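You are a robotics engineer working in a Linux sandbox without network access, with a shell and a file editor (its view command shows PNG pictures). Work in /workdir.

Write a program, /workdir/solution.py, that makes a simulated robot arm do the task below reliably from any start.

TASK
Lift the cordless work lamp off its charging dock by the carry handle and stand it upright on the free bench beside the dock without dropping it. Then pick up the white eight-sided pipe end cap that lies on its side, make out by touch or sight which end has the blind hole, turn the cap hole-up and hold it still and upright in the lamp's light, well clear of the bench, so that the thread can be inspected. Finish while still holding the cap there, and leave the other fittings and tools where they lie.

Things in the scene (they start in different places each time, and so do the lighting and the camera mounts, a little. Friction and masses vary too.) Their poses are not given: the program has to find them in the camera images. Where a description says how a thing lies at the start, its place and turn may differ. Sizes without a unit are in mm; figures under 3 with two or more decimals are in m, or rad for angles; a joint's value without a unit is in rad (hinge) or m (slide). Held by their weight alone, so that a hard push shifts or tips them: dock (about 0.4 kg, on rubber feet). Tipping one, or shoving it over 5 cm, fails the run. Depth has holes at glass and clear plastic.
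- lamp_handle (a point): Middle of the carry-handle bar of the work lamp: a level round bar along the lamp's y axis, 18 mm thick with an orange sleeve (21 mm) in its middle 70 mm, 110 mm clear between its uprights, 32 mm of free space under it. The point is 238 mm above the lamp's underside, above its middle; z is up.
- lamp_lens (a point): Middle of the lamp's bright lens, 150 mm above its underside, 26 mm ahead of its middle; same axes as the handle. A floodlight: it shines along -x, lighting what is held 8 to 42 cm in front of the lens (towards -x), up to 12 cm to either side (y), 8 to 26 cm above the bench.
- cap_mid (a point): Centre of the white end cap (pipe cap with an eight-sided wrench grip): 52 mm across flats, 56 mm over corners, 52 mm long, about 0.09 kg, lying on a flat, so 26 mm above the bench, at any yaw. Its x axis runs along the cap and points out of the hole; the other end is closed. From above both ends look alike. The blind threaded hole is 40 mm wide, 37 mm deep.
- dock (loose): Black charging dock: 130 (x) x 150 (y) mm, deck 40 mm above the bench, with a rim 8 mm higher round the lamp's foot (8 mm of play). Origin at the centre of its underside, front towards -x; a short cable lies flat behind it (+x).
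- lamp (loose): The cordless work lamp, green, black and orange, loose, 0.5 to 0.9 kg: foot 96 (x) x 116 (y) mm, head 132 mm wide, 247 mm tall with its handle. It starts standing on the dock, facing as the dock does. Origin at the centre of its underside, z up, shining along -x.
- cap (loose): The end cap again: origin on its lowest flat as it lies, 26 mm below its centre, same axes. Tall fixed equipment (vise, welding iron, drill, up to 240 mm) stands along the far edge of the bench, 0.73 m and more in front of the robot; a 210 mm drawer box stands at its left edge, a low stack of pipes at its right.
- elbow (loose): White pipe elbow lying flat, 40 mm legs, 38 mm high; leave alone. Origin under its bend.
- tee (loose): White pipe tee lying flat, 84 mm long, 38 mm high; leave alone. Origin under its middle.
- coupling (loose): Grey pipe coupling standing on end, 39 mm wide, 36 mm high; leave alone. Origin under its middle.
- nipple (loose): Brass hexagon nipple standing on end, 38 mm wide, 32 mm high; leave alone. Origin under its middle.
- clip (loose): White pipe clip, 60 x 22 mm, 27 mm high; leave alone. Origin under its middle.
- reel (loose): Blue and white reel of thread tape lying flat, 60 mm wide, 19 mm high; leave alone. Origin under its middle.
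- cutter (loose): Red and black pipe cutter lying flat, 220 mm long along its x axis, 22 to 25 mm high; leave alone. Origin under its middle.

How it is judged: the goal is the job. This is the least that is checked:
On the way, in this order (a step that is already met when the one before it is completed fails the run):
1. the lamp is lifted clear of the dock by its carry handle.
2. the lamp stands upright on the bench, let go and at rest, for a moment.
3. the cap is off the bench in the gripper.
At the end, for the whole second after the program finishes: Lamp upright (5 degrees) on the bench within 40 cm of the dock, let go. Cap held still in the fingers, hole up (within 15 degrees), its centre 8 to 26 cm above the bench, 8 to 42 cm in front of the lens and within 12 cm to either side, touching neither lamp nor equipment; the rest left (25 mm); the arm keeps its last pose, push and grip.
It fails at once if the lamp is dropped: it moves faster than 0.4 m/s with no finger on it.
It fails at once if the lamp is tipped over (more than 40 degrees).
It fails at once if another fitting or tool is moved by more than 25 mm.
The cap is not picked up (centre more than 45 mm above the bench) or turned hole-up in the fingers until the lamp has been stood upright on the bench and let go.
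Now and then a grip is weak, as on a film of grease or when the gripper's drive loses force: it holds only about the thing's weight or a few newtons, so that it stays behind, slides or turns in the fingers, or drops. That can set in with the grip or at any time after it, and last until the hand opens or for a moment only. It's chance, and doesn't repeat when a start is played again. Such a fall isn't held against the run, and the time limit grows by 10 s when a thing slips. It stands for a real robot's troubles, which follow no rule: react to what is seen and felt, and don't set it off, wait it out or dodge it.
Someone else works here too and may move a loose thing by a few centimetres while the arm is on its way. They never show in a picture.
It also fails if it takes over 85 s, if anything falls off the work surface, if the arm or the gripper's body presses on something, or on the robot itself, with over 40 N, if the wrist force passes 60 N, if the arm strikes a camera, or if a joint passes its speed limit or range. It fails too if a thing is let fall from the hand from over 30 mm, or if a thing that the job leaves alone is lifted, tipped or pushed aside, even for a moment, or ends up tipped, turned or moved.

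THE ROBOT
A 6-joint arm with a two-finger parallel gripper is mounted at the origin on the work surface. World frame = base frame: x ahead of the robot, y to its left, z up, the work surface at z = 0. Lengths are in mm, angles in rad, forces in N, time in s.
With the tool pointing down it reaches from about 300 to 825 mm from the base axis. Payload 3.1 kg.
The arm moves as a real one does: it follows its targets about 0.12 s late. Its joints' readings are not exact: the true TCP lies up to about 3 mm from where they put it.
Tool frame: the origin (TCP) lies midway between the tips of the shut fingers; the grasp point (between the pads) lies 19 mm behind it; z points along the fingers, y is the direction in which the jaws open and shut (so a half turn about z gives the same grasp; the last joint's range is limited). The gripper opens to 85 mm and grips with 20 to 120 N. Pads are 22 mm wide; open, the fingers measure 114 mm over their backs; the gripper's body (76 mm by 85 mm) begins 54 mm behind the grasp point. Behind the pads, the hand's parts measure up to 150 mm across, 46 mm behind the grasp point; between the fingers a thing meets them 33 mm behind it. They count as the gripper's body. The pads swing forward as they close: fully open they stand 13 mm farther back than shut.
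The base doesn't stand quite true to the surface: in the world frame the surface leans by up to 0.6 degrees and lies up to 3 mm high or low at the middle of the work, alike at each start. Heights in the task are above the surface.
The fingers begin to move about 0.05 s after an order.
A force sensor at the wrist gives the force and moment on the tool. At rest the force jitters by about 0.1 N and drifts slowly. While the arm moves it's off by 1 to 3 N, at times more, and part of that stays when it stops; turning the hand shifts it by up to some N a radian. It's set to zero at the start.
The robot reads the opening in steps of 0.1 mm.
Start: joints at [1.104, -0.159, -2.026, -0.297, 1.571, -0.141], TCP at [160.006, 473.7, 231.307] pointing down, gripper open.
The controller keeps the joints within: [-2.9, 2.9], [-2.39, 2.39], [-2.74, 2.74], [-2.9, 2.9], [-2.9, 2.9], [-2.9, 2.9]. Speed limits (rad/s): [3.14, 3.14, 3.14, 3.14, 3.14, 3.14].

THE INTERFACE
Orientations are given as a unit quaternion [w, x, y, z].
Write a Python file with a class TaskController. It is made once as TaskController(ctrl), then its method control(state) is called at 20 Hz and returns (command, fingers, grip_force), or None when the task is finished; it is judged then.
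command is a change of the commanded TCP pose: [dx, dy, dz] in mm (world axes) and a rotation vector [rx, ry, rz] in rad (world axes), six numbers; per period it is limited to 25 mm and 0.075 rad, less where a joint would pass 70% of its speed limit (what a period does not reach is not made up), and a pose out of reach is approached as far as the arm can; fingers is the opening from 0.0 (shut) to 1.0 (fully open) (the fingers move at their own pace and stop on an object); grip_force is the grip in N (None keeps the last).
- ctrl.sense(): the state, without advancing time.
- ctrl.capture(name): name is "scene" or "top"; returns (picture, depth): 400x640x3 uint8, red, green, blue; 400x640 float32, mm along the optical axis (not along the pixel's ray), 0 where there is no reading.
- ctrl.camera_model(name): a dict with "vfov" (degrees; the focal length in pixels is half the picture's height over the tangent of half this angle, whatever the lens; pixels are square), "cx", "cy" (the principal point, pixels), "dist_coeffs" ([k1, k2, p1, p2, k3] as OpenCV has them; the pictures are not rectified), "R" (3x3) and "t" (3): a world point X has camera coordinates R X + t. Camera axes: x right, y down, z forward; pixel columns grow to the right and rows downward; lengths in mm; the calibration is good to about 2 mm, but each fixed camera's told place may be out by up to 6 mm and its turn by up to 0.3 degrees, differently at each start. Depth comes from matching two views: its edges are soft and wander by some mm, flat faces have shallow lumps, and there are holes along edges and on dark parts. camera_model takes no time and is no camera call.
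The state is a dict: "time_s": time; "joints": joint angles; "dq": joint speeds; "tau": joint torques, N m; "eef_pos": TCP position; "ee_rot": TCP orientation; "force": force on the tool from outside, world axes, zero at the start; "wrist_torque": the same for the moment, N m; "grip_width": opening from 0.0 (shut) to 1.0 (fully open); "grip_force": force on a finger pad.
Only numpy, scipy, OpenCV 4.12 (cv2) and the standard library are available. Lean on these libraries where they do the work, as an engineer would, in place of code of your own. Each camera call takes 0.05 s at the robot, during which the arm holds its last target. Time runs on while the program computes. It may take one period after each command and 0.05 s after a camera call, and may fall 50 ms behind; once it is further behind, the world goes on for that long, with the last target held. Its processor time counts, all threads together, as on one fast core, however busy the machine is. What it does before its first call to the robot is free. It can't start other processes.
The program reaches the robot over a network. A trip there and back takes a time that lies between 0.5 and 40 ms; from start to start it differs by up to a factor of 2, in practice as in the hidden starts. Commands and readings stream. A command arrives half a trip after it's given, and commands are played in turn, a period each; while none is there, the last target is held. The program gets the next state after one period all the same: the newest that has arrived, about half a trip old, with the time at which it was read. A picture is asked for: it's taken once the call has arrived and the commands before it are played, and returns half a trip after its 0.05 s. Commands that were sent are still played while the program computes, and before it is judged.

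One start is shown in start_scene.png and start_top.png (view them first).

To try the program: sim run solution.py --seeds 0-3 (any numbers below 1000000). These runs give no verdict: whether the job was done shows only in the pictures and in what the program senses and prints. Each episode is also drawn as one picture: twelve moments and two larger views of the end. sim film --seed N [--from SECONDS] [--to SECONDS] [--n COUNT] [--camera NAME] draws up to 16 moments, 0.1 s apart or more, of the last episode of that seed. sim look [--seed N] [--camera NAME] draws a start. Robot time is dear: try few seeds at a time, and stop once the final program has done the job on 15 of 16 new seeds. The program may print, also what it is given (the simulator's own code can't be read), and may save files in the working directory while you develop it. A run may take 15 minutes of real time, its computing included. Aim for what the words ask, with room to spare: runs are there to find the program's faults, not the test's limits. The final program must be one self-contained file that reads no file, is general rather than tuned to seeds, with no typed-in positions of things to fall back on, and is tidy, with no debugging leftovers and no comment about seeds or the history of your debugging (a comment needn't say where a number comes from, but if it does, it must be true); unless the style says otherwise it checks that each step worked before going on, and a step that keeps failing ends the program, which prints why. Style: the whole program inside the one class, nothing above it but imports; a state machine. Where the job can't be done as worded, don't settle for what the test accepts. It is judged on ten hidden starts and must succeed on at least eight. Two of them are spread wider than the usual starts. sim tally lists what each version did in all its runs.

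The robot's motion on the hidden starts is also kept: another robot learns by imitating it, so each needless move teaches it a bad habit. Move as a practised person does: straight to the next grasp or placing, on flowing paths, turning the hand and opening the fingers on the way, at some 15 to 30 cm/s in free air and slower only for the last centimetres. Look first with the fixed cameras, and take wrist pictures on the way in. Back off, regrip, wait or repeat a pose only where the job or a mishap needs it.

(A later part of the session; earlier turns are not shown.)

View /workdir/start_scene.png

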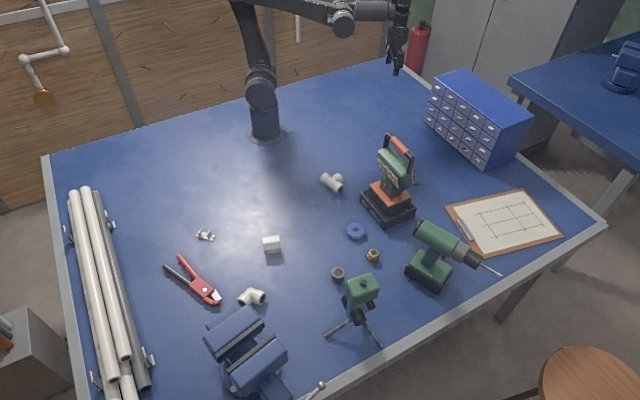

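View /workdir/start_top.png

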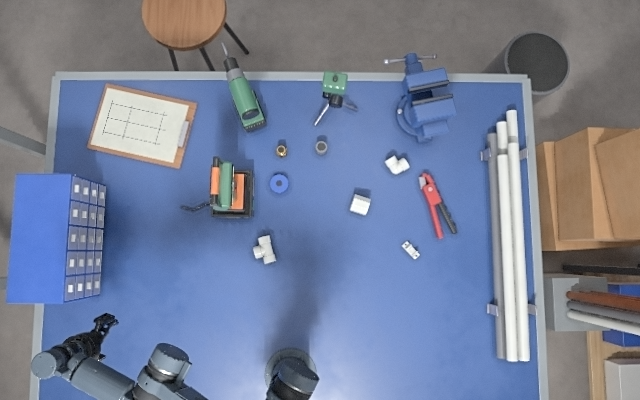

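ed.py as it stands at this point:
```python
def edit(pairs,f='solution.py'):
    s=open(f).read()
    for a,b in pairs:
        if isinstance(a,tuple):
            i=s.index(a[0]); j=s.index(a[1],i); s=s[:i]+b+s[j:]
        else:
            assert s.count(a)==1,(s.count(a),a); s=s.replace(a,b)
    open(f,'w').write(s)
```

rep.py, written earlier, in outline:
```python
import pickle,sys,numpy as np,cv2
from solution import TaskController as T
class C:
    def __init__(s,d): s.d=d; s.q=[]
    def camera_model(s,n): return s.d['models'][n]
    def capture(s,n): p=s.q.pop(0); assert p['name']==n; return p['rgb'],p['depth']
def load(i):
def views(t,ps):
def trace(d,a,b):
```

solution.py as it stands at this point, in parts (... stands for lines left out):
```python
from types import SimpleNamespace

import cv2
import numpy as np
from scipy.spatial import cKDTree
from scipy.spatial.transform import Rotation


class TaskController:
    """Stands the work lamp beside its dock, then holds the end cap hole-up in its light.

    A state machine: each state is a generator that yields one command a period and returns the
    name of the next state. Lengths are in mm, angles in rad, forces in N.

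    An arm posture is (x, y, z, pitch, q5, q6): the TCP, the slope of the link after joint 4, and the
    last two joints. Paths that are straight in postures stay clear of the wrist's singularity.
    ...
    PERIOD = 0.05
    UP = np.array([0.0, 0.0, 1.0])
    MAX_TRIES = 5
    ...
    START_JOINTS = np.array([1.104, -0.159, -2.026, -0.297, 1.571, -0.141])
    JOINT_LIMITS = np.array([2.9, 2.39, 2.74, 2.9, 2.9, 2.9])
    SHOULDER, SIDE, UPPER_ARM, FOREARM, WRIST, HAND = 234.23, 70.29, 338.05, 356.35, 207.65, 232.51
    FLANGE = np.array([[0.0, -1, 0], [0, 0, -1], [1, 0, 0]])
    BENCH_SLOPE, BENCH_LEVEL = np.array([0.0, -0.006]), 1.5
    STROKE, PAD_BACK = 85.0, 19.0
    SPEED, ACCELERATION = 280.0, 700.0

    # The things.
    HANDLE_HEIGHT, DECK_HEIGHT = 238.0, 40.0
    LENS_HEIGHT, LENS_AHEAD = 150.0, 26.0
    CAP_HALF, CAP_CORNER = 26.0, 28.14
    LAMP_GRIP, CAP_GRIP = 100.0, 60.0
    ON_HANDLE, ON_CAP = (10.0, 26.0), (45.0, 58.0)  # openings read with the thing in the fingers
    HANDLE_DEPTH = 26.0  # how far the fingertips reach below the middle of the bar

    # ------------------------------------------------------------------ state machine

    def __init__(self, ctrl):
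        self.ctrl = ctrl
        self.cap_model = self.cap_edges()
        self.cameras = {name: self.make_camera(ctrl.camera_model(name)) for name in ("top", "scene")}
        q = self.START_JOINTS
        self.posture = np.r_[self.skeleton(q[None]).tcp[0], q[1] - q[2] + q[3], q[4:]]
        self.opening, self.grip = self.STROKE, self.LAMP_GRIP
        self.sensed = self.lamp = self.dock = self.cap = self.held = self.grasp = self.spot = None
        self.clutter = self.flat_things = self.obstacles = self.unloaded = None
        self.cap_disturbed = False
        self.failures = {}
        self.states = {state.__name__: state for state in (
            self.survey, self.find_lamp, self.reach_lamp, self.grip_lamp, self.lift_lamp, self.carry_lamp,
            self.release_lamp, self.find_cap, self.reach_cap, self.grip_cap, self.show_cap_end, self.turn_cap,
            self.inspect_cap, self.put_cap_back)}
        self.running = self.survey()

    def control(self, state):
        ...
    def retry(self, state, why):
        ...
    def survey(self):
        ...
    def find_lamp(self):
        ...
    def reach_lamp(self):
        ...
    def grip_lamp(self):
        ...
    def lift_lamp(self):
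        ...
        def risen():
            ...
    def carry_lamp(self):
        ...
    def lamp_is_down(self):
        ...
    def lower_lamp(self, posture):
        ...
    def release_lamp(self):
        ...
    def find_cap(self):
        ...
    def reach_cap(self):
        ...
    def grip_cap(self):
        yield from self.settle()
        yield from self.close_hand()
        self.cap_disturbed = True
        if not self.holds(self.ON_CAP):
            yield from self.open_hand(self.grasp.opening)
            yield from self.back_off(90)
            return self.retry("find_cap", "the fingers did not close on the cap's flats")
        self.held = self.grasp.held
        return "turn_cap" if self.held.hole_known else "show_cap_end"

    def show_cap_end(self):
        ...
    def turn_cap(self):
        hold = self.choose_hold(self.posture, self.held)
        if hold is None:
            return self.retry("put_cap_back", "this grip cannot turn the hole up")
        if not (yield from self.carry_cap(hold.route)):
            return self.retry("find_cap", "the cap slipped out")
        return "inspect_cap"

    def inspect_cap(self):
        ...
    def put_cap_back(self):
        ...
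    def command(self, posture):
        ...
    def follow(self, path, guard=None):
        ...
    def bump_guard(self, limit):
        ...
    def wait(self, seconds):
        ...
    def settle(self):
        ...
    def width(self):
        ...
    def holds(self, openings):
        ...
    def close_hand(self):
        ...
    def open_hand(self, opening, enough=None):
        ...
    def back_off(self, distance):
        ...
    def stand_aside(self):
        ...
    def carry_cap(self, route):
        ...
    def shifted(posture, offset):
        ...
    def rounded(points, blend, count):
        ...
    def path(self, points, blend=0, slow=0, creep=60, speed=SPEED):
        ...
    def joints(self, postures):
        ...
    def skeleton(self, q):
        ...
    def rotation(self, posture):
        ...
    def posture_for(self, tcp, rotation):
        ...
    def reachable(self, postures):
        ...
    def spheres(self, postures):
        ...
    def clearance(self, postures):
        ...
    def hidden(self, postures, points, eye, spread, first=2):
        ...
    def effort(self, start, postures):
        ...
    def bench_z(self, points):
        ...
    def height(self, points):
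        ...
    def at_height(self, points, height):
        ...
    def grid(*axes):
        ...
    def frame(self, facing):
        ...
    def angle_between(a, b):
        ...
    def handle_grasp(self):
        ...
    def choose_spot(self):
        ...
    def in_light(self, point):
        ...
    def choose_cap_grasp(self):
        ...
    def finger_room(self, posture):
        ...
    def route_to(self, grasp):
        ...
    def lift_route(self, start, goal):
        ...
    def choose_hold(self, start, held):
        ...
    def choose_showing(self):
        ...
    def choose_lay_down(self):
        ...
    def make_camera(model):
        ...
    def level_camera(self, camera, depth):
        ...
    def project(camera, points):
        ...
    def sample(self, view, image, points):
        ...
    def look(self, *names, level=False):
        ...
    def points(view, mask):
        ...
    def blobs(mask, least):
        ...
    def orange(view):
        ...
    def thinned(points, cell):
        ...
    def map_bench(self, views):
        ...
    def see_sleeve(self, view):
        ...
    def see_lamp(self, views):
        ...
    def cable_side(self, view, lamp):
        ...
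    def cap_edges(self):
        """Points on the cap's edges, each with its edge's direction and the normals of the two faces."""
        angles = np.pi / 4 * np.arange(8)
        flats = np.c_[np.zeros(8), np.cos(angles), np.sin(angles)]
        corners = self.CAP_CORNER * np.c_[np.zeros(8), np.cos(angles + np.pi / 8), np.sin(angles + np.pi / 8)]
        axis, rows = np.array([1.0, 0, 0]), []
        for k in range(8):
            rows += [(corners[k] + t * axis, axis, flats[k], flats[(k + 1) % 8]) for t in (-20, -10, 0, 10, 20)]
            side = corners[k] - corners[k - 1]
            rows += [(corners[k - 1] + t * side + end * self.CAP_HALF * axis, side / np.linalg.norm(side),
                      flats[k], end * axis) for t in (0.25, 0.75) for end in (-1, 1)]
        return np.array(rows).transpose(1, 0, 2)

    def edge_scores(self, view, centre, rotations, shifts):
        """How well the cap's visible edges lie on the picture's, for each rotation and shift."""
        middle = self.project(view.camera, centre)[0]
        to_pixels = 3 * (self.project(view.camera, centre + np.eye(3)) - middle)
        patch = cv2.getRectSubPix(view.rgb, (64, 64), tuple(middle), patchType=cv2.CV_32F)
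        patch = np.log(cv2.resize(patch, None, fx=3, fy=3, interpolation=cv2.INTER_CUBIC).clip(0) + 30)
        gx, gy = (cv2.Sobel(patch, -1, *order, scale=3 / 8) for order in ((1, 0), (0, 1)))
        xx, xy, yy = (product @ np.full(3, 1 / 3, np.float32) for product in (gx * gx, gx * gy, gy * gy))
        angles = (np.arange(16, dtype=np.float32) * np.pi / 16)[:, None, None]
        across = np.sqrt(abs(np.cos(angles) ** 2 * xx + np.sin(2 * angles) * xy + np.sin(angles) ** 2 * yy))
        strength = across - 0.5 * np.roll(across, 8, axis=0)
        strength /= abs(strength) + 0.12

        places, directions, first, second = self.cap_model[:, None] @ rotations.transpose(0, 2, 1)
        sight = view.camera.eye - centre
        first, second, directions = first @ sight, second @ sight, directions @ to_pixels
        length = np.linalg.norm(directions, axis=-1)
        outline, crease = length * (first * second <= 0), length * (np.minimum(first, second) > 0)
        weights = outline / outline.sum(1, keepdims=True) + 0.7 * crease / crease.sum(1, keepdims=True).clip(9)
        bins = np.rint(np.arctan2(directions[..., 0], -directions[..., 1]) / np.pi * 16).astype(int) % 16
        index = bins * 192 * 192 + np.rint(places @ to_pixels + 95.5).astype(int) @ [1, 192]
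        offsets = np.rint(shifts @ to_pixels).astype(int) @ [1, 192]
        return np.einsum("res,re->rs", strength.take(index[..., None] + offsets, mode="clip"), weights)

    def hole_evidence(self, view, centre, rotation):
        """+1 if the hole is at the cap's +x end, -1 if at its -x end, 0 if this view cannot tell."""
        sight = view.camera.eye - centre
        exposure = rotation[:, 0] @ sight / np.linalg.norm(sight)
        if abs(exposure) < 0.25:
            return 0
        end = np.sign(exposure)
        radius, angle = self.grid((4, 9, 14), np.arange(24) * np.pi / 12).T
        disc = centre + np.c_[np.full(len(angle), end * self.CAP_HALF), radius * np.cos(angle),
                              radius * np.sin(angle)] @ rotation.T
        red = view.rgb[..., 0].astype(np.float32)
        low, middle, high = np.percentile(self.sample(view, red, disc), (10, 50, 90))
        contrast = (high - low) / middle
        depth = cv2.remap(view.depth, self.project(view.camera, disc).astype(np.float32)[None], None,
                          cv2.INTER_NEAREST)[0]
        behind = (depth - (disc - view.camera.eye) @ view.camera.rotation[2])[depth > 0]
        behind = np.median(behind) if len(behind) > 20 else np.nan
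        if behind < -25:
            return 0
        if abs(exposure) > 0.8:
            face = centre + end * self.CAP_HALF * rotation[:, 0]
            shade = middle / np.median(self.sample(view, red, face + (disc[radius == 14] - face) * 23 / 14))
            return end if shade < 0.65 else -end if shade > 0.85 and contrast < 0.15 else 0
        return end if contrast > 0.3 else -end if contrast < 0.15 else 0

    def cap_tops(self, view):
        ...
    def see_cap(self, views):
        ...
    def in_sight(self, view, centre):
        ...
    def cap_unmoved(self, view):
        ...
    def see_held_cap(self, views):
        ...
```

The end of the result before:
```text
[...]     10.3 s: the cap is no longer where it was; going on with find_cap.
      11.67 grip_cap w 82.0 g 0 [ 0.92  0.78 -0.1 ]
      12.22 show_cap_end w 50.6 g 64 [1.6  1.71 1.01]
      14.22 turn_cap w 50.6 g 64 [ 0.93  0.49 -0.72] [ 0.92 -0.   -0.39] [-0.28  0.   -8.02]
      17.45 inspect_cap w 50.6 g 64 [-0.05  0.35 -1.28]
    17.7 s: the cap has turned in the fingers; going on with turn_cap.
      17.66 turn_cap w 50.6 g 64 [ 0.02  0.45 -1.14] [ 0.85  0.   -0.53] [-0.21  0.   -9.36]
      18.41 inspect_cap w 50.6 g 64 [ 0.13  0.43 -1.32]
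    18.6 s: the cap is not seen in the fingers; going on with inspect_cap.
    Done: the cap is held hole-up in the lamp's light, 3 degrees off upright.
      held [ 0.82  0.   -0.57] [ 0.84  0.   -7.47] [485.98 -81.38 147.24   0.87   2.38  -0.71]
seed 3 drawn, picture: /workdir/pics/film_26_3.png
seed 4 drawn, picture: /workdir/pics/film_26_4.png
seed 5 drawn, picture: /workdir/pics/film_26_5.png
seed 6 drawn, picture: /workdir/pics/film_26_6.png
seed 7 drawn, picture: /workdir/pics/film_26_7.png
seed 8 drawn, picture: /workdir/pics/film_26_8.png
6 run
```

```bash
cd /workdir; python3 rep.py t 65761 17.5 21; python3 rep.py c 65761 71614 106633 69339
```

View /workdir/o.png

```text
17.52 grip_cap [ 549.98 -258.81   24.79] [ 1.65 -1.68  5.46] F [-0.28 -0.19 -0.57] T [ 0.02 -0.26  0.01] w 82.0 g 0
17.57 grip_cap [ 548.6  -259.26   22.11] [ 0.27 -2.13  2.78] F [-0.36  0.22 -0.37] T [ 0.02 -0.26 -0.01] w 82.0 g 0
17.62 grip_cap [ 547.64 -259.31   20.16] [-0.69 -2.18  0.83] F [-0.6  -0.65 -0.75] T [-0.01 -0.25  0.01] w 82.0 g 0
17.68 grip_cap [ 547.58 -258.71   19.29] [-0.75 -1.58 -0.04] F [ 0.13 -0.24 -0.35] T [ 0.04 -0.26 -0.01] w 82.0 g 0
17.73 grip_cap [ 547.78 -258.6    19.2 ] [-0.55 -1.47 -0.13] F [ 0.4   0.02 -0.05] T [ 0.03 -0.26  0.  ] w 82.0 g 0
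17.77 grip_cap [ 547.85 -258.81   19.28] [-0.48 -1.68 -0.05] F [ 0.33  0.01 -0.09] T [ 0.02 -0.26 -0.  ] w 80.7 g 0
17.82 grip_cap [ 547.79 -258.94   19.26] [-0.53 -1.81 -0.07] F [-0.01  0.1  -0.32] T [ 0.02 -0.27 -0.  ] w 74.2 g 0
17.88 grip_cap [ 547.67 -259.01   19.18] [-0.66 -1.89 -0.14] F [ 0.01 -0.03 -0.23] T [ 0.02 -0.26 -0.  ] w 67.3 g 0
17.93 grip_cap [ 547.65 -259.06   19.19] [-0.68 -1.93 -0.14] F [ 0.18 -0.05 -0.15] T [ 0.02 -0.25  0.  ] w 60.2 g 0
17.98 grip_cap [ 547.65 -259.     19.16] [-0.68 -1.87 -0.16] F [ 0.21  0.04 -0.12] T [ 0.03 -0.27 -0.01] w 52.8 g 0
18.02 grip_cap [ 548.85 -259.24   20.47] [ 0.52 -2.11  1.14] F [ 1.43 -1.61  2.56] T [-0.1  -0.31  0.05] w 50.6 g 65
18.07 turn_cap [ 548.57 -258.7    19.78] [ 0.24 -1.57 -0.45] F [2.36 0.96 0.67] T [ 0.12 -0.51 -0.02] w 50.6 g 65
18.12 turn_cap [ 548.5  -258.43   19.6 ] [ 0.17 -1.3  -3.22] F [-1.14 -1.42 -0.28] T [-0.1  -0.14  0.05] w 50.6 g 65
18.18 turn_cap [ 548.62 -258.3    19.58] [ 0.29 -1.17 -7.59] F [ 0.95 -0.46  0.89] T [-0.   -0.22  0.02] w 50.6 g 65
18.23 turn_cap [ 548.58 -258.31   19.59] [  0.25  -1.18 -13.69] F [ 0.17 -0.35  1.96] T [-0.04 -0.11  0.01] w 50.6 g 65
18.27 turn_cap [ 548.15 -258.11   19.37] [ -0.17  -0.98 -21.75] F [ 1.17 -1.24  2.06] T [-0.2  -0.25  0.08] w 51.5 g 21
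18.32 turn_cap [ 546.02 -257.04   19.13] [ -2.31   0.09 -31.58] F [ 0.56  0.27 -0.72] T [ 0.01 -0.32  0.01] w 51.6 g 4
18.38 turn_cap [ 543.91 -256.17   21.27] [ -4.38   0.9  -40.77] F [-0.53  0.19 -1.68] T [ 0.   -0.32  0.01] w 51.8 g 2
18.43 turn_cap [ 543.09 -255.74   26.94] [ -4.47   0.29 -47.16] F [-1.02  0.24 -1.75] T [-0.   -0.31  0.01] w 51.8 g 2
18.48 turn_cap [ 543.58 -255.67   35.52] [ -2.4   -1.91 -48.72] F [-0.36  0.83 -0.69] T [ 0.06 -0.29 -0.01] w 51.8 g 1
18.52 turn_cap [ 544.01 -255.86   45.84] [  0.24  -5.27 -46.27] F [1.86 0.48 0.04] T [ 0.03 -0.31  0.01] w 48.2 g 0
18.57 turn_cap [ 544.04 -255.58   57.18] [ -1.95  -1.81 -27.06] F [ 0.81 -0.32 -0.52] T [-0.01 -0.28  0.01] w 40.5 g 0
18.62 turn_cap [ 544.26 -253.17   68.46] [-3.3   2.86 -5.64] F [0.66 0.09 0.77] T [ 0.01 -0.28  0.01] w 32.8 g 0
18.68 turn_cap [ 544.55 -250.85   78.36] [-3.73  6.22 16.32] F [-1.77  1.26  1.56] T [ 0.08 -0.11 -0.03] w 24.8 g 0
18.73 turn_cap [ 546.72 -251.55   82.81] [-1.57  5.52 20.77] F [ 1.63 -0.4   3.59] T [-0.04 -0.24  0.03] w 16.8 g 0
18.77 turn_cap [ 546.69 -252.67   79.33] [-1.6   4.4  17.29] F [-1.47  0.36  0.5 ] T [ 0.06 -0.14 -0.02] w 8.7 g 0
18.82 turn_cap [ 548.1  -255.07   72.77] [-0.19  2.   10.73] F [ 0.63 -0.96 -0.11] T [-0.02 -0.32  0.02] w 4.9 g 0
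18.88 turn_cap [ 547.75 -256.21   67.08] [-0.54  0.85  5.04] F [-0.17  0.44 -1.83] T [ 0.02 -0.29  0.  ] w 11.7 g 0
18.93 turn_cap [ 547.81 -257.25   64.68] [-0.48 -0.18  2.64] F [ 0.15 -0.1  -0.77] T [ 0.02 -0.27 -0.  ] w 19.1 g 0
18.98 turn_cap [ 548.26 -258.31   64.3 ] [-0.02 -1.24  2.26] F [ 0.19 -0.07  0.17] T [ 0.02 -0.27  0.01] w 26.7 g 0
19.02 turn_cap [ 548.43 -258.84   64.09] [ 0.14 -1.77  2.05] F [ 0.06 -0.65  0.1 ] T [-0.01 -0.24  0.01] w 34.1 g 0
19.07 turn_cap [ 548.49 -258.5    63.64] [ 0.2  -1.43  1.6 ] F [ 0.22 -0.01 -0.09] T [ 0.04 -0.26 -0.  ] w 41.5 g 0
19.12 turn_cap [ 548.42 -258.26   63.22] [ 0.14 -1.19  1.18] F [ 0.03 -0.12 -0.22] T [ 0.02 -0.26 -0.  ] w 48.9 g 0
19.18 turn_cap [ 548.4  -258.05   62.9 ] [ 0.11 -0.98  0.86] F [-0.   -0.28 -0.13] T [ 0.02 -0.26  0.  ] w 56.4 g 0
19.23 turn_cap [ 548.4  -257.81   62.65] [ 0.12 -0.74  0.61] F [-0.12 -0.3  -0.23] T [ 0.02 -0.26  0.  ] w 63.5 g 0
19.27 turn_cap [ 548.39 -257.62   62.41] [ 0.1  -0.55  0.37] F [-0.06 -0.13  0.  ] T [ 0.03 -0.26  0.  ] w 70.6 g 0
19.32 turn_cap [ 548.32 -257.58   62.25] [ 0.03 -0.51  0.21] F [ 0.07 -0.2  -0.09] T [ 0.03 -0.26 -0.  ] w 77.3 g 0
19.38 turn_cap [ 548.31 -257.48   62.11] [-0.28 -0.46 -0.66] F [-0.01 -0.21  0.14] T [ 0.02 -0.24  0.01] w 83.6 g 0
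19.43 turn_cap [ 548.33 -257.4    62.03] [-1.17 -0.52 -2.93] F [-0.08 -0.24  0.06] T [ 0.03 -0.26 -0.01] w 85.0 g 0
19.48 turn_cap [ 548.31 -257.33   61.93] [-2.72 -0.69 -6.68] F [ 0.13 -0.22 -0.16] T [ 0.03 -0.26 -0.01] w 85.0 g 0
19.52 turn_cap [ 548.38 -257.24   61.97] [ -4.78  -0.94 -11.75] F [ 0.28 -0.37 -0.16] T [ 0.02 -0.25  0.  ] w 85.0 g 0
19.57 turn_cap [ 548.45 -256.93   61.98] [ -7.46  -1.07 -18.31] F [ 0.85 -0.6   0.49] T [-0.01 -0.29  0.02] w 85.0 g 0
19.62 turn_cap [ 547.8  -255.87   61.98] [-11.3   -0.51 -25.98] F [-0.25 -0.03 -0.99] T [ 0.02 -0.27 -0.01] w 85.0 g 0
19.68 turn_cap [ 548.51 -255.12   64.11] [-13.34  -0.19 -30.42] F [-0.45  0.41 -1.07] T [ 0.05 -0.24  0.  ] w 85.0 g 0
19.73 turn_cap [ 551.05 -254.93   68.73] [-12.93  -0.34 -30.91] F [ 0.31 -0.33 -0.38] T [ 0.01 -0.28  0.01] w 85.0 g 0
19.77 turn_cap [ 554.01 -254.64   74.83] [-11.5   -0.28 -28.47] F [ 0.27 -1.42  0.2 ] T [ 0.02 -0.28 -0.  ] w 85.0 g 0
19.82 turn_cap [ 557.29 -254.37   81.68] [ -9.13  -0.15 -23.8 ] F [ 1.13 -1.57 -0.07] T [ 0.03 -0.26  0.  ] w 85.0 g 0
19.88 turn_cap [ 560.24 -254.13   88.03] [ -6.48   0.03 -18.19] F [0.33 0.21 0.39] T [ 0.02 -0.27  0.  ] w 85.0 g 0
19.93 turn_cap [ 562.42 -253.87   93.08] [ -4.31   0.29 -13.14] F [-0.42 -0.62  0.48] T [ 0.03 -0.28  0.  ] w 85.0 g 0
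19.98 turn_cap [ 563.94 -253.69   97.04] [-2.78  0.47 -9.18] F [-0.48 -0.26  0.74] T [ 0.03 -0.26  0.  ] w 85.0 g 0
20.02 turn_cap [ 565.06 -253.71  100.01] [-1.66  0.45 -6.21] F [-0.15  0.01  0.51] T [ 0.04 -0.26 -0.01] w 85.0 g 0
20.07 turn_cap [ 565.64 -253.79  101.8 ] [-1.09  0.37 -4.42] F [ 0.18  0.08 -0.1 ] T [ 0.03 -0.25 -0.  ] w 85.0 g 0
20.12 turn_cap [ 565.79 -253.85  102.7 ] [-0.94  0.32 -3.52] F [ 0.08 -0.25 -0.41] T [ 0.02 -0.26  0.  ] w 85.0 g 0
20.18 turn_cap [ 565.84 -253.89  103.23] [-0.88  0.27 -2.98] F [ 0.02 -0.25 -0.6 ] T [ 0.03 -0.26 -0.  ] w 85.0 g 0
20.23 turn_cap [ 565.96 -253.93  103.73] [-0.76  0.23 -2.49] F [-0.02  0.09 -0.28] T [ 0.03 -0.25 -0.  ] w 85.0 g 0
20.27 turn_cap [ 566.13 -254.01  104.22] [-0.6   0.15 -2.  ] F [-0.04 -0.09 -0.29] T [ 0.03 -0.25  0.  ] w 85.0 g 0
20.32 turn_cap [ 566.27 -254.09  104.65] [-0.45  0.07 -1.57] F [-0.05 -0.01 -0.27] T [ 0.04 -0.26 -0.  ] w 85.0 g 0
20.38 turn_cap [ 566.38 -254.14  104.96] [-0.34  0.03 -1.25] F [-0.13 -0.04 -0.26] T [ 0.03 -0.25 -0.  ] w 85.0 g 0
20.43 turn_cap [ 566.46 -254.18  105.2 ] [-0.27 -0.02 -1.02] F [-0.09 -0.16 -0.34] T [ 0.03 -0.26 -0.  ] w 85.0 g 0
20.48 turn_cap [ 566.52 -254.21  105.38] [-0.21 -0.04 -0.84] F [ 0.02 -0.11 -0.29] T [ 0.02 -0.25 -0.01] w 85.0 g 0
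20.52 turn_cap [ 566.57 -254.22  105.5 ] [-0.16 -0.06 -0.71] F [ 0.08  0.03 -0.23] T [ 0.03 -0.26  0.01] w 85.0 g 0
20.57 turn_cap [ 566.59 -254.25  105.6 ] [-0.13 -0.08 -0.62] F [ 0.05 -0.18 -0.34] T [ 0.03 -0.26  0.  ] w 85.0 g 0
20.62 turn_cap [ 566.62 -254.25  105.67] [-0.1  -0.08 -0.55] F [ 0.08 -0.09 -0.47] T [ 0.03 -0.26  0.  ] w 85.0 g 0
20.68 turn_cap [ 566.64 -254.27  105.73] [-0.09 -0.1  -0.49] F [-0.01 -0.09 -0.25] T [ 0.03 -0.25  0.  ] w 85.0 g 0
20.73 turn_cap [ 566.65 -254.28  105.76] [-0.08 -0.11 -0.46] F [-0.06 -0.08 -0.25] T [ 0.03 -0.25  0.  ] w 85.0 g 0
20.77 turn_cap [ 566.67 -254.28  105.79] [-0.05 -0.11 -0.42] F [-0.01 -0.12 -0.31] T [ 0.04 -0.26  0.01] w 85.0 g 0
20.82 reach_cap [ 566.68 -254.29  105.81] [-0.32 -0.27  0.4 ] F [ 0.03 -0.03 -0.37] T [ 0.03 -0.25 -0.  ] w 85.0 g 0
```

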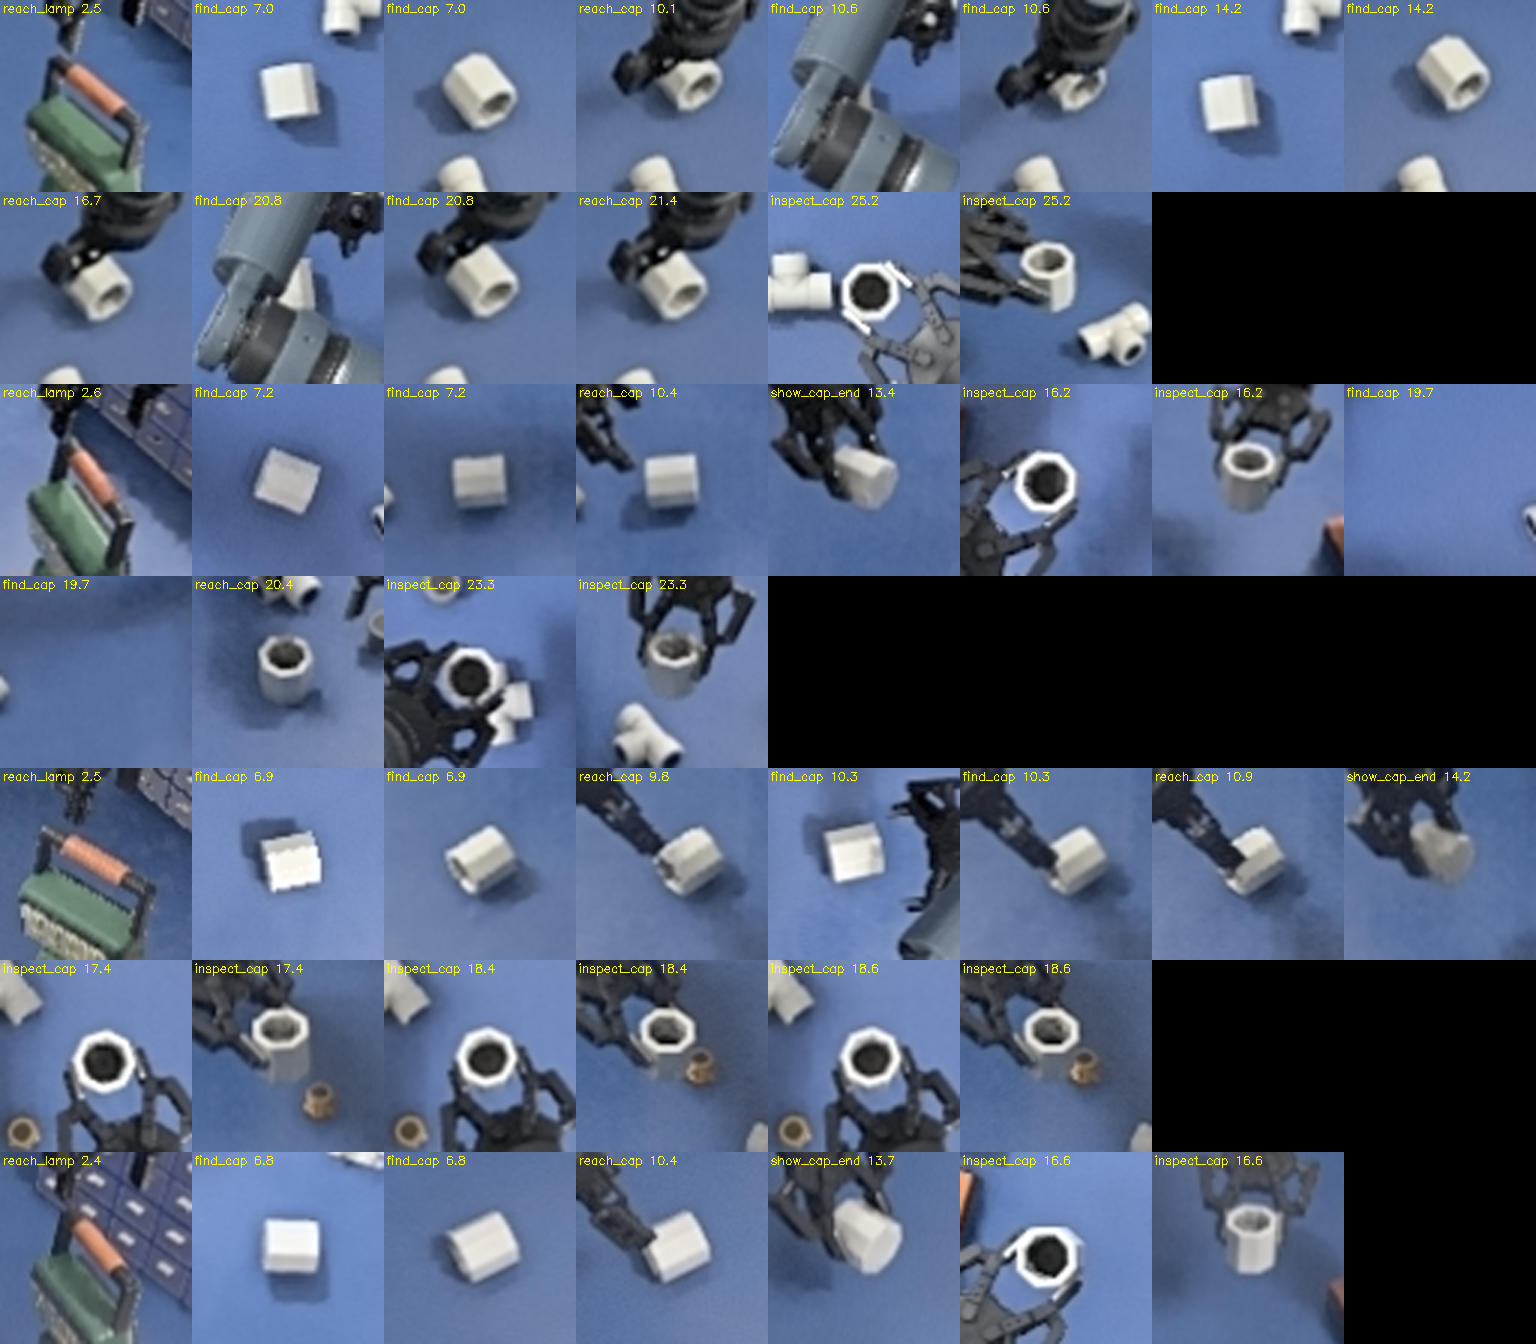

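```bash
cd /workdir; cat > e2.py <<'E'
from ed import edit
edit([
("import numpy as np\n","import numpy as np\nfrom scipy.ndimage import maximum_filter\n"),
(("    def edge_scores","    def hole_evidence"),'''    def edge_scores(self, view, centre, rotations, shifts, hole=False, hand=None):
        """How well the cap's visible edges lie on the picture's, for each rotation and shift.

        With `hole`, the rim of a hole at the +x end counts too; edges behind the `hand` do not.
        """
        middle = self.project(view.camera, centre)[0]
        to_pixels = 3 * (self.project(view.camera, centre + np.eye(3)) - middle)
        patch = cv2.getRectSubPix(view.rgb, (64, 64), tuple(middle), patchType=cv2.CV_32F)
        patch = np.log(cv2.resize(patch, None, fx=3, fy=3, interpolation=cv2.INTER_CUBIC).clip(0) + 30)
        gx, gy = (cv2.Sobel(patch, -1, *order, scale=3 / 8) for order in ((1, 0), (0, 1)))
        xx, xy, yy = (product @ np.full(3, 1 / 3, np.float32) for product in (gx * gx, gx * gy, gy * gy))
        angles = (np.arange(16, dtype=np.float32) * np.pi / 16)[:, None, None]
        across = np.sqrt(abs(np.cos(angles) ** 2 * xx + np.sin(2 * angles) * xy + np.sin(angles) ** 2 * yy))
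        strength = across - 0.5 * np.roll(across, 8, axis=0)
        strength /= abs(strength) + 0.12

        places, directions, first, second = self.cap_model[:, None] @ rotations.transpose(0, 2, 1)
        sight = (view.camera.eye - centre) / np.linalg.norm(view.camera.eye - centre)
        first, second, directions = first @ sight, second @ sight, directions @ to_pixels
        length = np.linalg.norm(directions, axis=-1)
        if hand is not None:
            length *= ~self.behind_hand(centre + places, sight, *hand)
        rim = (self.cap_model[2] == self.cap_model[3]).all(1)
        outline, crease = length * (first * second <= 0) * ~rim, length * (np.minimum(first, second) > 0)
        if hole:
            weights = outline + crease * np.where(rim, first > 0.3, 0.7)
            weights /= weights.sum(1, keepdims=True) ** POW * 60 ** (1 - POW)
        else:
            crease = crease * ~rim
            weights = (outline / outline.sum(1, keepdims=True).clip(9)
                       + 0.7 * crease / crease.sum(1, keepdims=True).clip(9))
        bins = np.rint(np.arctan2(directions[..., 0], -directions[..., 1]) / np.pi * 16).astype(int) % 16
        index = bins * 192 * 192 + np.rint(places @ to_pixels + 95.5).astype(int) @ [1, 192]
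        offsets, back = np.unique(np.rint(shifts @ to_pixels).astype(int) @ [1, 192], return_inverse=True)
        return np.array([weight[weight > 0].astype(np.float32) @ strength.take(at[weight > 0, None] + offsets, mode="clip")
                         for at, weight in zip(index, weights)])[:, back]

    def behind_hand(self, points, sight, tcp, rotation):
        """Which points the fingers or the gripper's body hide from an eye that lies along `sight`."""
        local, along = (points - tcp) @ rotation, sight @ rotation + 1e-9
        inner = self.width() / 2 + 1
        hidden = np.zeros(points.shape[:-1], bool)
        for low, high in (((-14, inner, -60), (14, inner + 18, -2)), ((-14, -inner - 18, -60), (14, -inner, -2)),
                          ((-21, -68, -100), (21, 68, -54)), ((-40, -44, -260), (40, 44, -73))):
            enter, leave = np.sort([(low - local) / along, (high - local) / along], axis=0)
            hidden |= enter.max(-1).clip(0) < leave.min(-1)
        return hidden

'''),
("""        return np.array(rows).transpose""","""            rows += [(self.CAP_HALF * axis + self.HOLE_RADIUS * out, np.cross(axis, out), axis, axis)
                     for out in (flats[k], corners[k] / self.CAP_CORNER)]
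        return np.array(rows).transpose"""),
("CAP_HALF, CAP_CORNER = 26.0, 28.14","CAP_HALF, CAP_CORNER, HOLE_RADIUS = 26.0, 28.14, 20.0"),
("class TaskController:","POW=1\nclass TaskController:"),
])
E
python3 e2.py; cat > ih.py <<'E'
from rep import *
import glob,solution,time
from scipy.ndimage import maximum_filter
from scipy.spatial.transform import Rotation
cases=[]
for f in sorted(glob.glob('logs/*.pkl')):
    i=f[5:-4]; d,t=load(i); P=d['pics']
    for k,p in enumerate(P):
        if p['state']=='inspect_cap' and p['name']=='top': cases.append((i,t,P[k:k+2]))
        if p['state']=='show_cap_end': cases.append((i,t,P[k:k+1]))
ims=[]
for i,t,ps in cases:
    V=views(t,ps); hand=Rotation.from_quat(t.sensed['ee_rot'],scalar_first=True).as_matrix()
    sl=np.arctan2(-t.held.axis[2],t.held.axis[0]); 
    nom=np.array([0,.4,.75,-.4,-.75]); nom=np.r_[nom,nom+np.pi]; sl=nom[np.argmax(np.cos(nom-sl))]
    c0=np.array([0,0,-17 if abs(np.sin(sl))<.1 else -10.5])
    ex=t.sensed['eef_pos']+hand@c0
    turns=np.radians(np.arange(-90,90,3)); ih=Rotation.from_euler('y',sl+turns).as_matrix()
    ax=np.arange(-18,18.1,1.5); ay=np.arange(-6,6.1,1.5); S=t.grid(ax,ay,ax)
    txt=''
    for pw in (1,.5):
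        solution.POW=pw; t0=time.time()
        sc=[t.edge_scores(v,ex+t.cap.bias[v.name],hand@ih,S@hand.T,hole=len(V)>1,hand=(t.sensed['eef_pos']+t.cap.bias[v.name],hand)) for v in V]
        tot=np.mean([maximum_filter(s.reshape(60,25,9,25),(1,3,3,3)) for s in sc],0).reshape(60,-1)
        m=tot.max(1); k=m.argmax(); j=tot[k].argmax()
        txt+=f' | {k*3-90:4d} {m[k]:.2f} at0 {m[30]:.2f} at15 {max(m[25],m[35]):.2f} far {m[abs(turns)>.5].max():.2f} {S[j]} {[int(s.max(1).argmax()*3-90) for s in sc]}'
    print(i,len(V),txt,round(time.time()-t0,2))
    for v,s in zip(V,sc):
        c=ex+t.cap.bias[v.name]+hand@S[j]; mid=t.project(v.camera,c)[0]
        im=cv2.resize(cv2.getRectSubPix(v.rgb,(40,40),tuple(mid)),None,fx=5,fy=5,interpolation=2)[...,::-1].copy()
        e=t.cap_model@(hand@ih[k]).T; si=v.camera.eye-c; si/=np.linalg.norm(si); vis=(np.maximum(e[2]@si,e[3]@si)>0)
        hid=t.behind_hand(ex+e[0],si,t.sensed['eef_pos'],hand)
        for u,h in zip((t.project(v.camera,c+e[0][vis])-mid)*5+99.5,hid[vis]): cv2.circle(im,tuple(u.round().astype(int).tolist()),1,(0,255,0) if h else (0,0,255),-1)
        ims.append(im)
while len(ims)%8: ims.append(ims[0]*0)
cv2.imwrite('o.png',np.vstack([np.hstack(ims[k:k+8]) for k in range(0,len(ims),8)]))
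E
python3 ih.py
python3 - <<'E'
from rep import *
for i,tt in (('90834',8.7),('65761',9.2),('106633',9.3)):
    d,t=load(i); c=d['pics'][5]['cap'].centre
    for n,s,w,o in d['log']:
        if abs(s['time_s']-tt)<.06: print(i,s['eef_pos']-c,np.linalg.norm(s['eef_pos']-c))
E
```

View /workdir/o.png

```text
106633 1  |   60 0.62 at0 0.61 at15 0.61 far 0.62 [ 12.   -4.5 -18. ] [60] |   60 0.62 at0 0.61 at15 0.61 far 0.62 [ 12.   -4.5 -18. ] [60] 0.02
106633 2  |    0 0.64 at0 0.64 at15 0.54 far 0.54 [-12.   -1.5   1.5] [3, -3] |    0 0.53 at0 0.53 at15 0.44 far 0.44 [-12.   -1.5   1.5] [3, -3] 0.05
106633 2  |    0 0.63 at0 0.63 at15 0.59 far 0.58 [-12.   -1.5   3. ] [12, -3] |    0 0.49 at0 0.49 at15 0.47 far 0.45 [-12.   -1.5   3. ] [12, -3] 0.04
106633 2  |   -3 0.62 at0 0.62 at15 0.58 far 0.58 [-6.  -3.  -1.5] [9, -3] |   -3 0.49 at0 0.49 at15 0.46 far 0.46 [-6.  -3.  -1.5] [12, -3] 0.04
56123 2  |    0 0.68 at0 0.68 at15 0.55 far 0.54 [-3.  -4.5 -3. ] [0, 0] |    0 0.54 at0 0.54 at15 0.44 far 0.42 [-3.  -4.5 -3. ] [0, 0] 0.04
62594 2  |   -3 0.64 at0 0.64 at15 0.53 far 0.54 [-3.  -3.  -1.5] [-3, 0] |   -3 0.52 at0 0.52 at15 0.44 far 0.44 [-3.  -3.  -1.5] [-3, 0] 0.05
65761 2  |    3 0.66 at0 0.66 at15 0.56 far 0.51 [ 0. -3.  0.] [3, 0] |    3 0.52 at0 0.52 at15 0.46 far 0.41 [ 0. -3.  0.] [3, 0] 0.04
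69339 1  |    0 0.93 at0 0.93 at15 0.82 far 0.81 [-13.5  -6.  -12. ] [0] |    0 0.93 at0 0.93 at15 0.82 far 0.81 [-13.5  -6.  -12. ] [0] 0.02
69339 2  |    0 0.60 at0 0.60 at15 0.55 far 0.47 [-9.  -1.5  0. ] [0, 0] |    0 0.50 at0 0.50 at15 0.45 far 0.39 [-9.  -1.5  0. ] [0, 0] 0.04
71614 1  |    0 0.93 at0 0.93 at15 0.82 far 0.75 [-12.  -6.  -3.] [0] |    0 0.93 at0 0.93 at15 0.82 far 0.75 [-12.  -6.  -3.] [0] 0.02
71614 2  |   -3 0.62 at0 0.60 at15 0.56 far 0.57 [-3.   0.   4.5] [-6, -54] |   -3 0.50 at0 0.50 at15 0.46 far 0.46 [-3.   0.   4.5] [-6, -51] 0.04
71614 2  |    0 0.59 at0 0.59 at15 0.56 far 0.55 [-12.    1.5   1.5] [-12, -54] |  -12 0.43 at0 0.42 at15 0.42 far 0.42 [-13.5   3.    0. ] [-12, -54] 0.05
76880 2  |   -3 0.68 at0 0.66 at15 0.59 far 0.54 [-7.5 -1.5 -1.5] [-3, -3] |   -3 0.50 at0 0.50 at15 0.45 far 0.41 [-7.5 -1.5 -1.5] [-3, -3] 0.04
87299 2  |   -3 0.63 at0 0.63 at15 0.54 far 0.47 [-4.5  0.   0. ] [0, -3] |    0 0.48 at0 0.48 at15 0.41 far 0.36 [-3.  0.  0.] [0, -3] 0.04
90834 1  |   -3 0.86 at0 0.83 at15 0.77 far 0.82 [-7.5  4.5 -1.5] [-3] |   -3 0.86 at0 0.83 at15 0.77 far 0.82 [-7.5  4.5 -1.5] [-3] 0.02
90834 2  |    0 0.68 at0 0.68 at15 0.56 far 0.51 [-1.5 -1.5  1.5] [3, 0] |    0 0.53 at0 0.53 at15 0.45 far 0.43 [-1.5 -1.5  1.5] [0, 0] 0.04
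90834 [-12.35 104.31 130.99] 167.90092941802223
90834 [ -8.15  93.27 123.72] 155.1559817972415
65761 [-60.06 216.39 195.27] 297.5993495383663
65761 [-55.02 205.   189.09] 284.26606359854145
65761 [-49.97 193.59 182.91] 270.98028484948276
106633 [ -4.18  85.99 148.88] 171.98014167867547
106633 [ -3.21  73.95 142.06] 160.1866993175759
```

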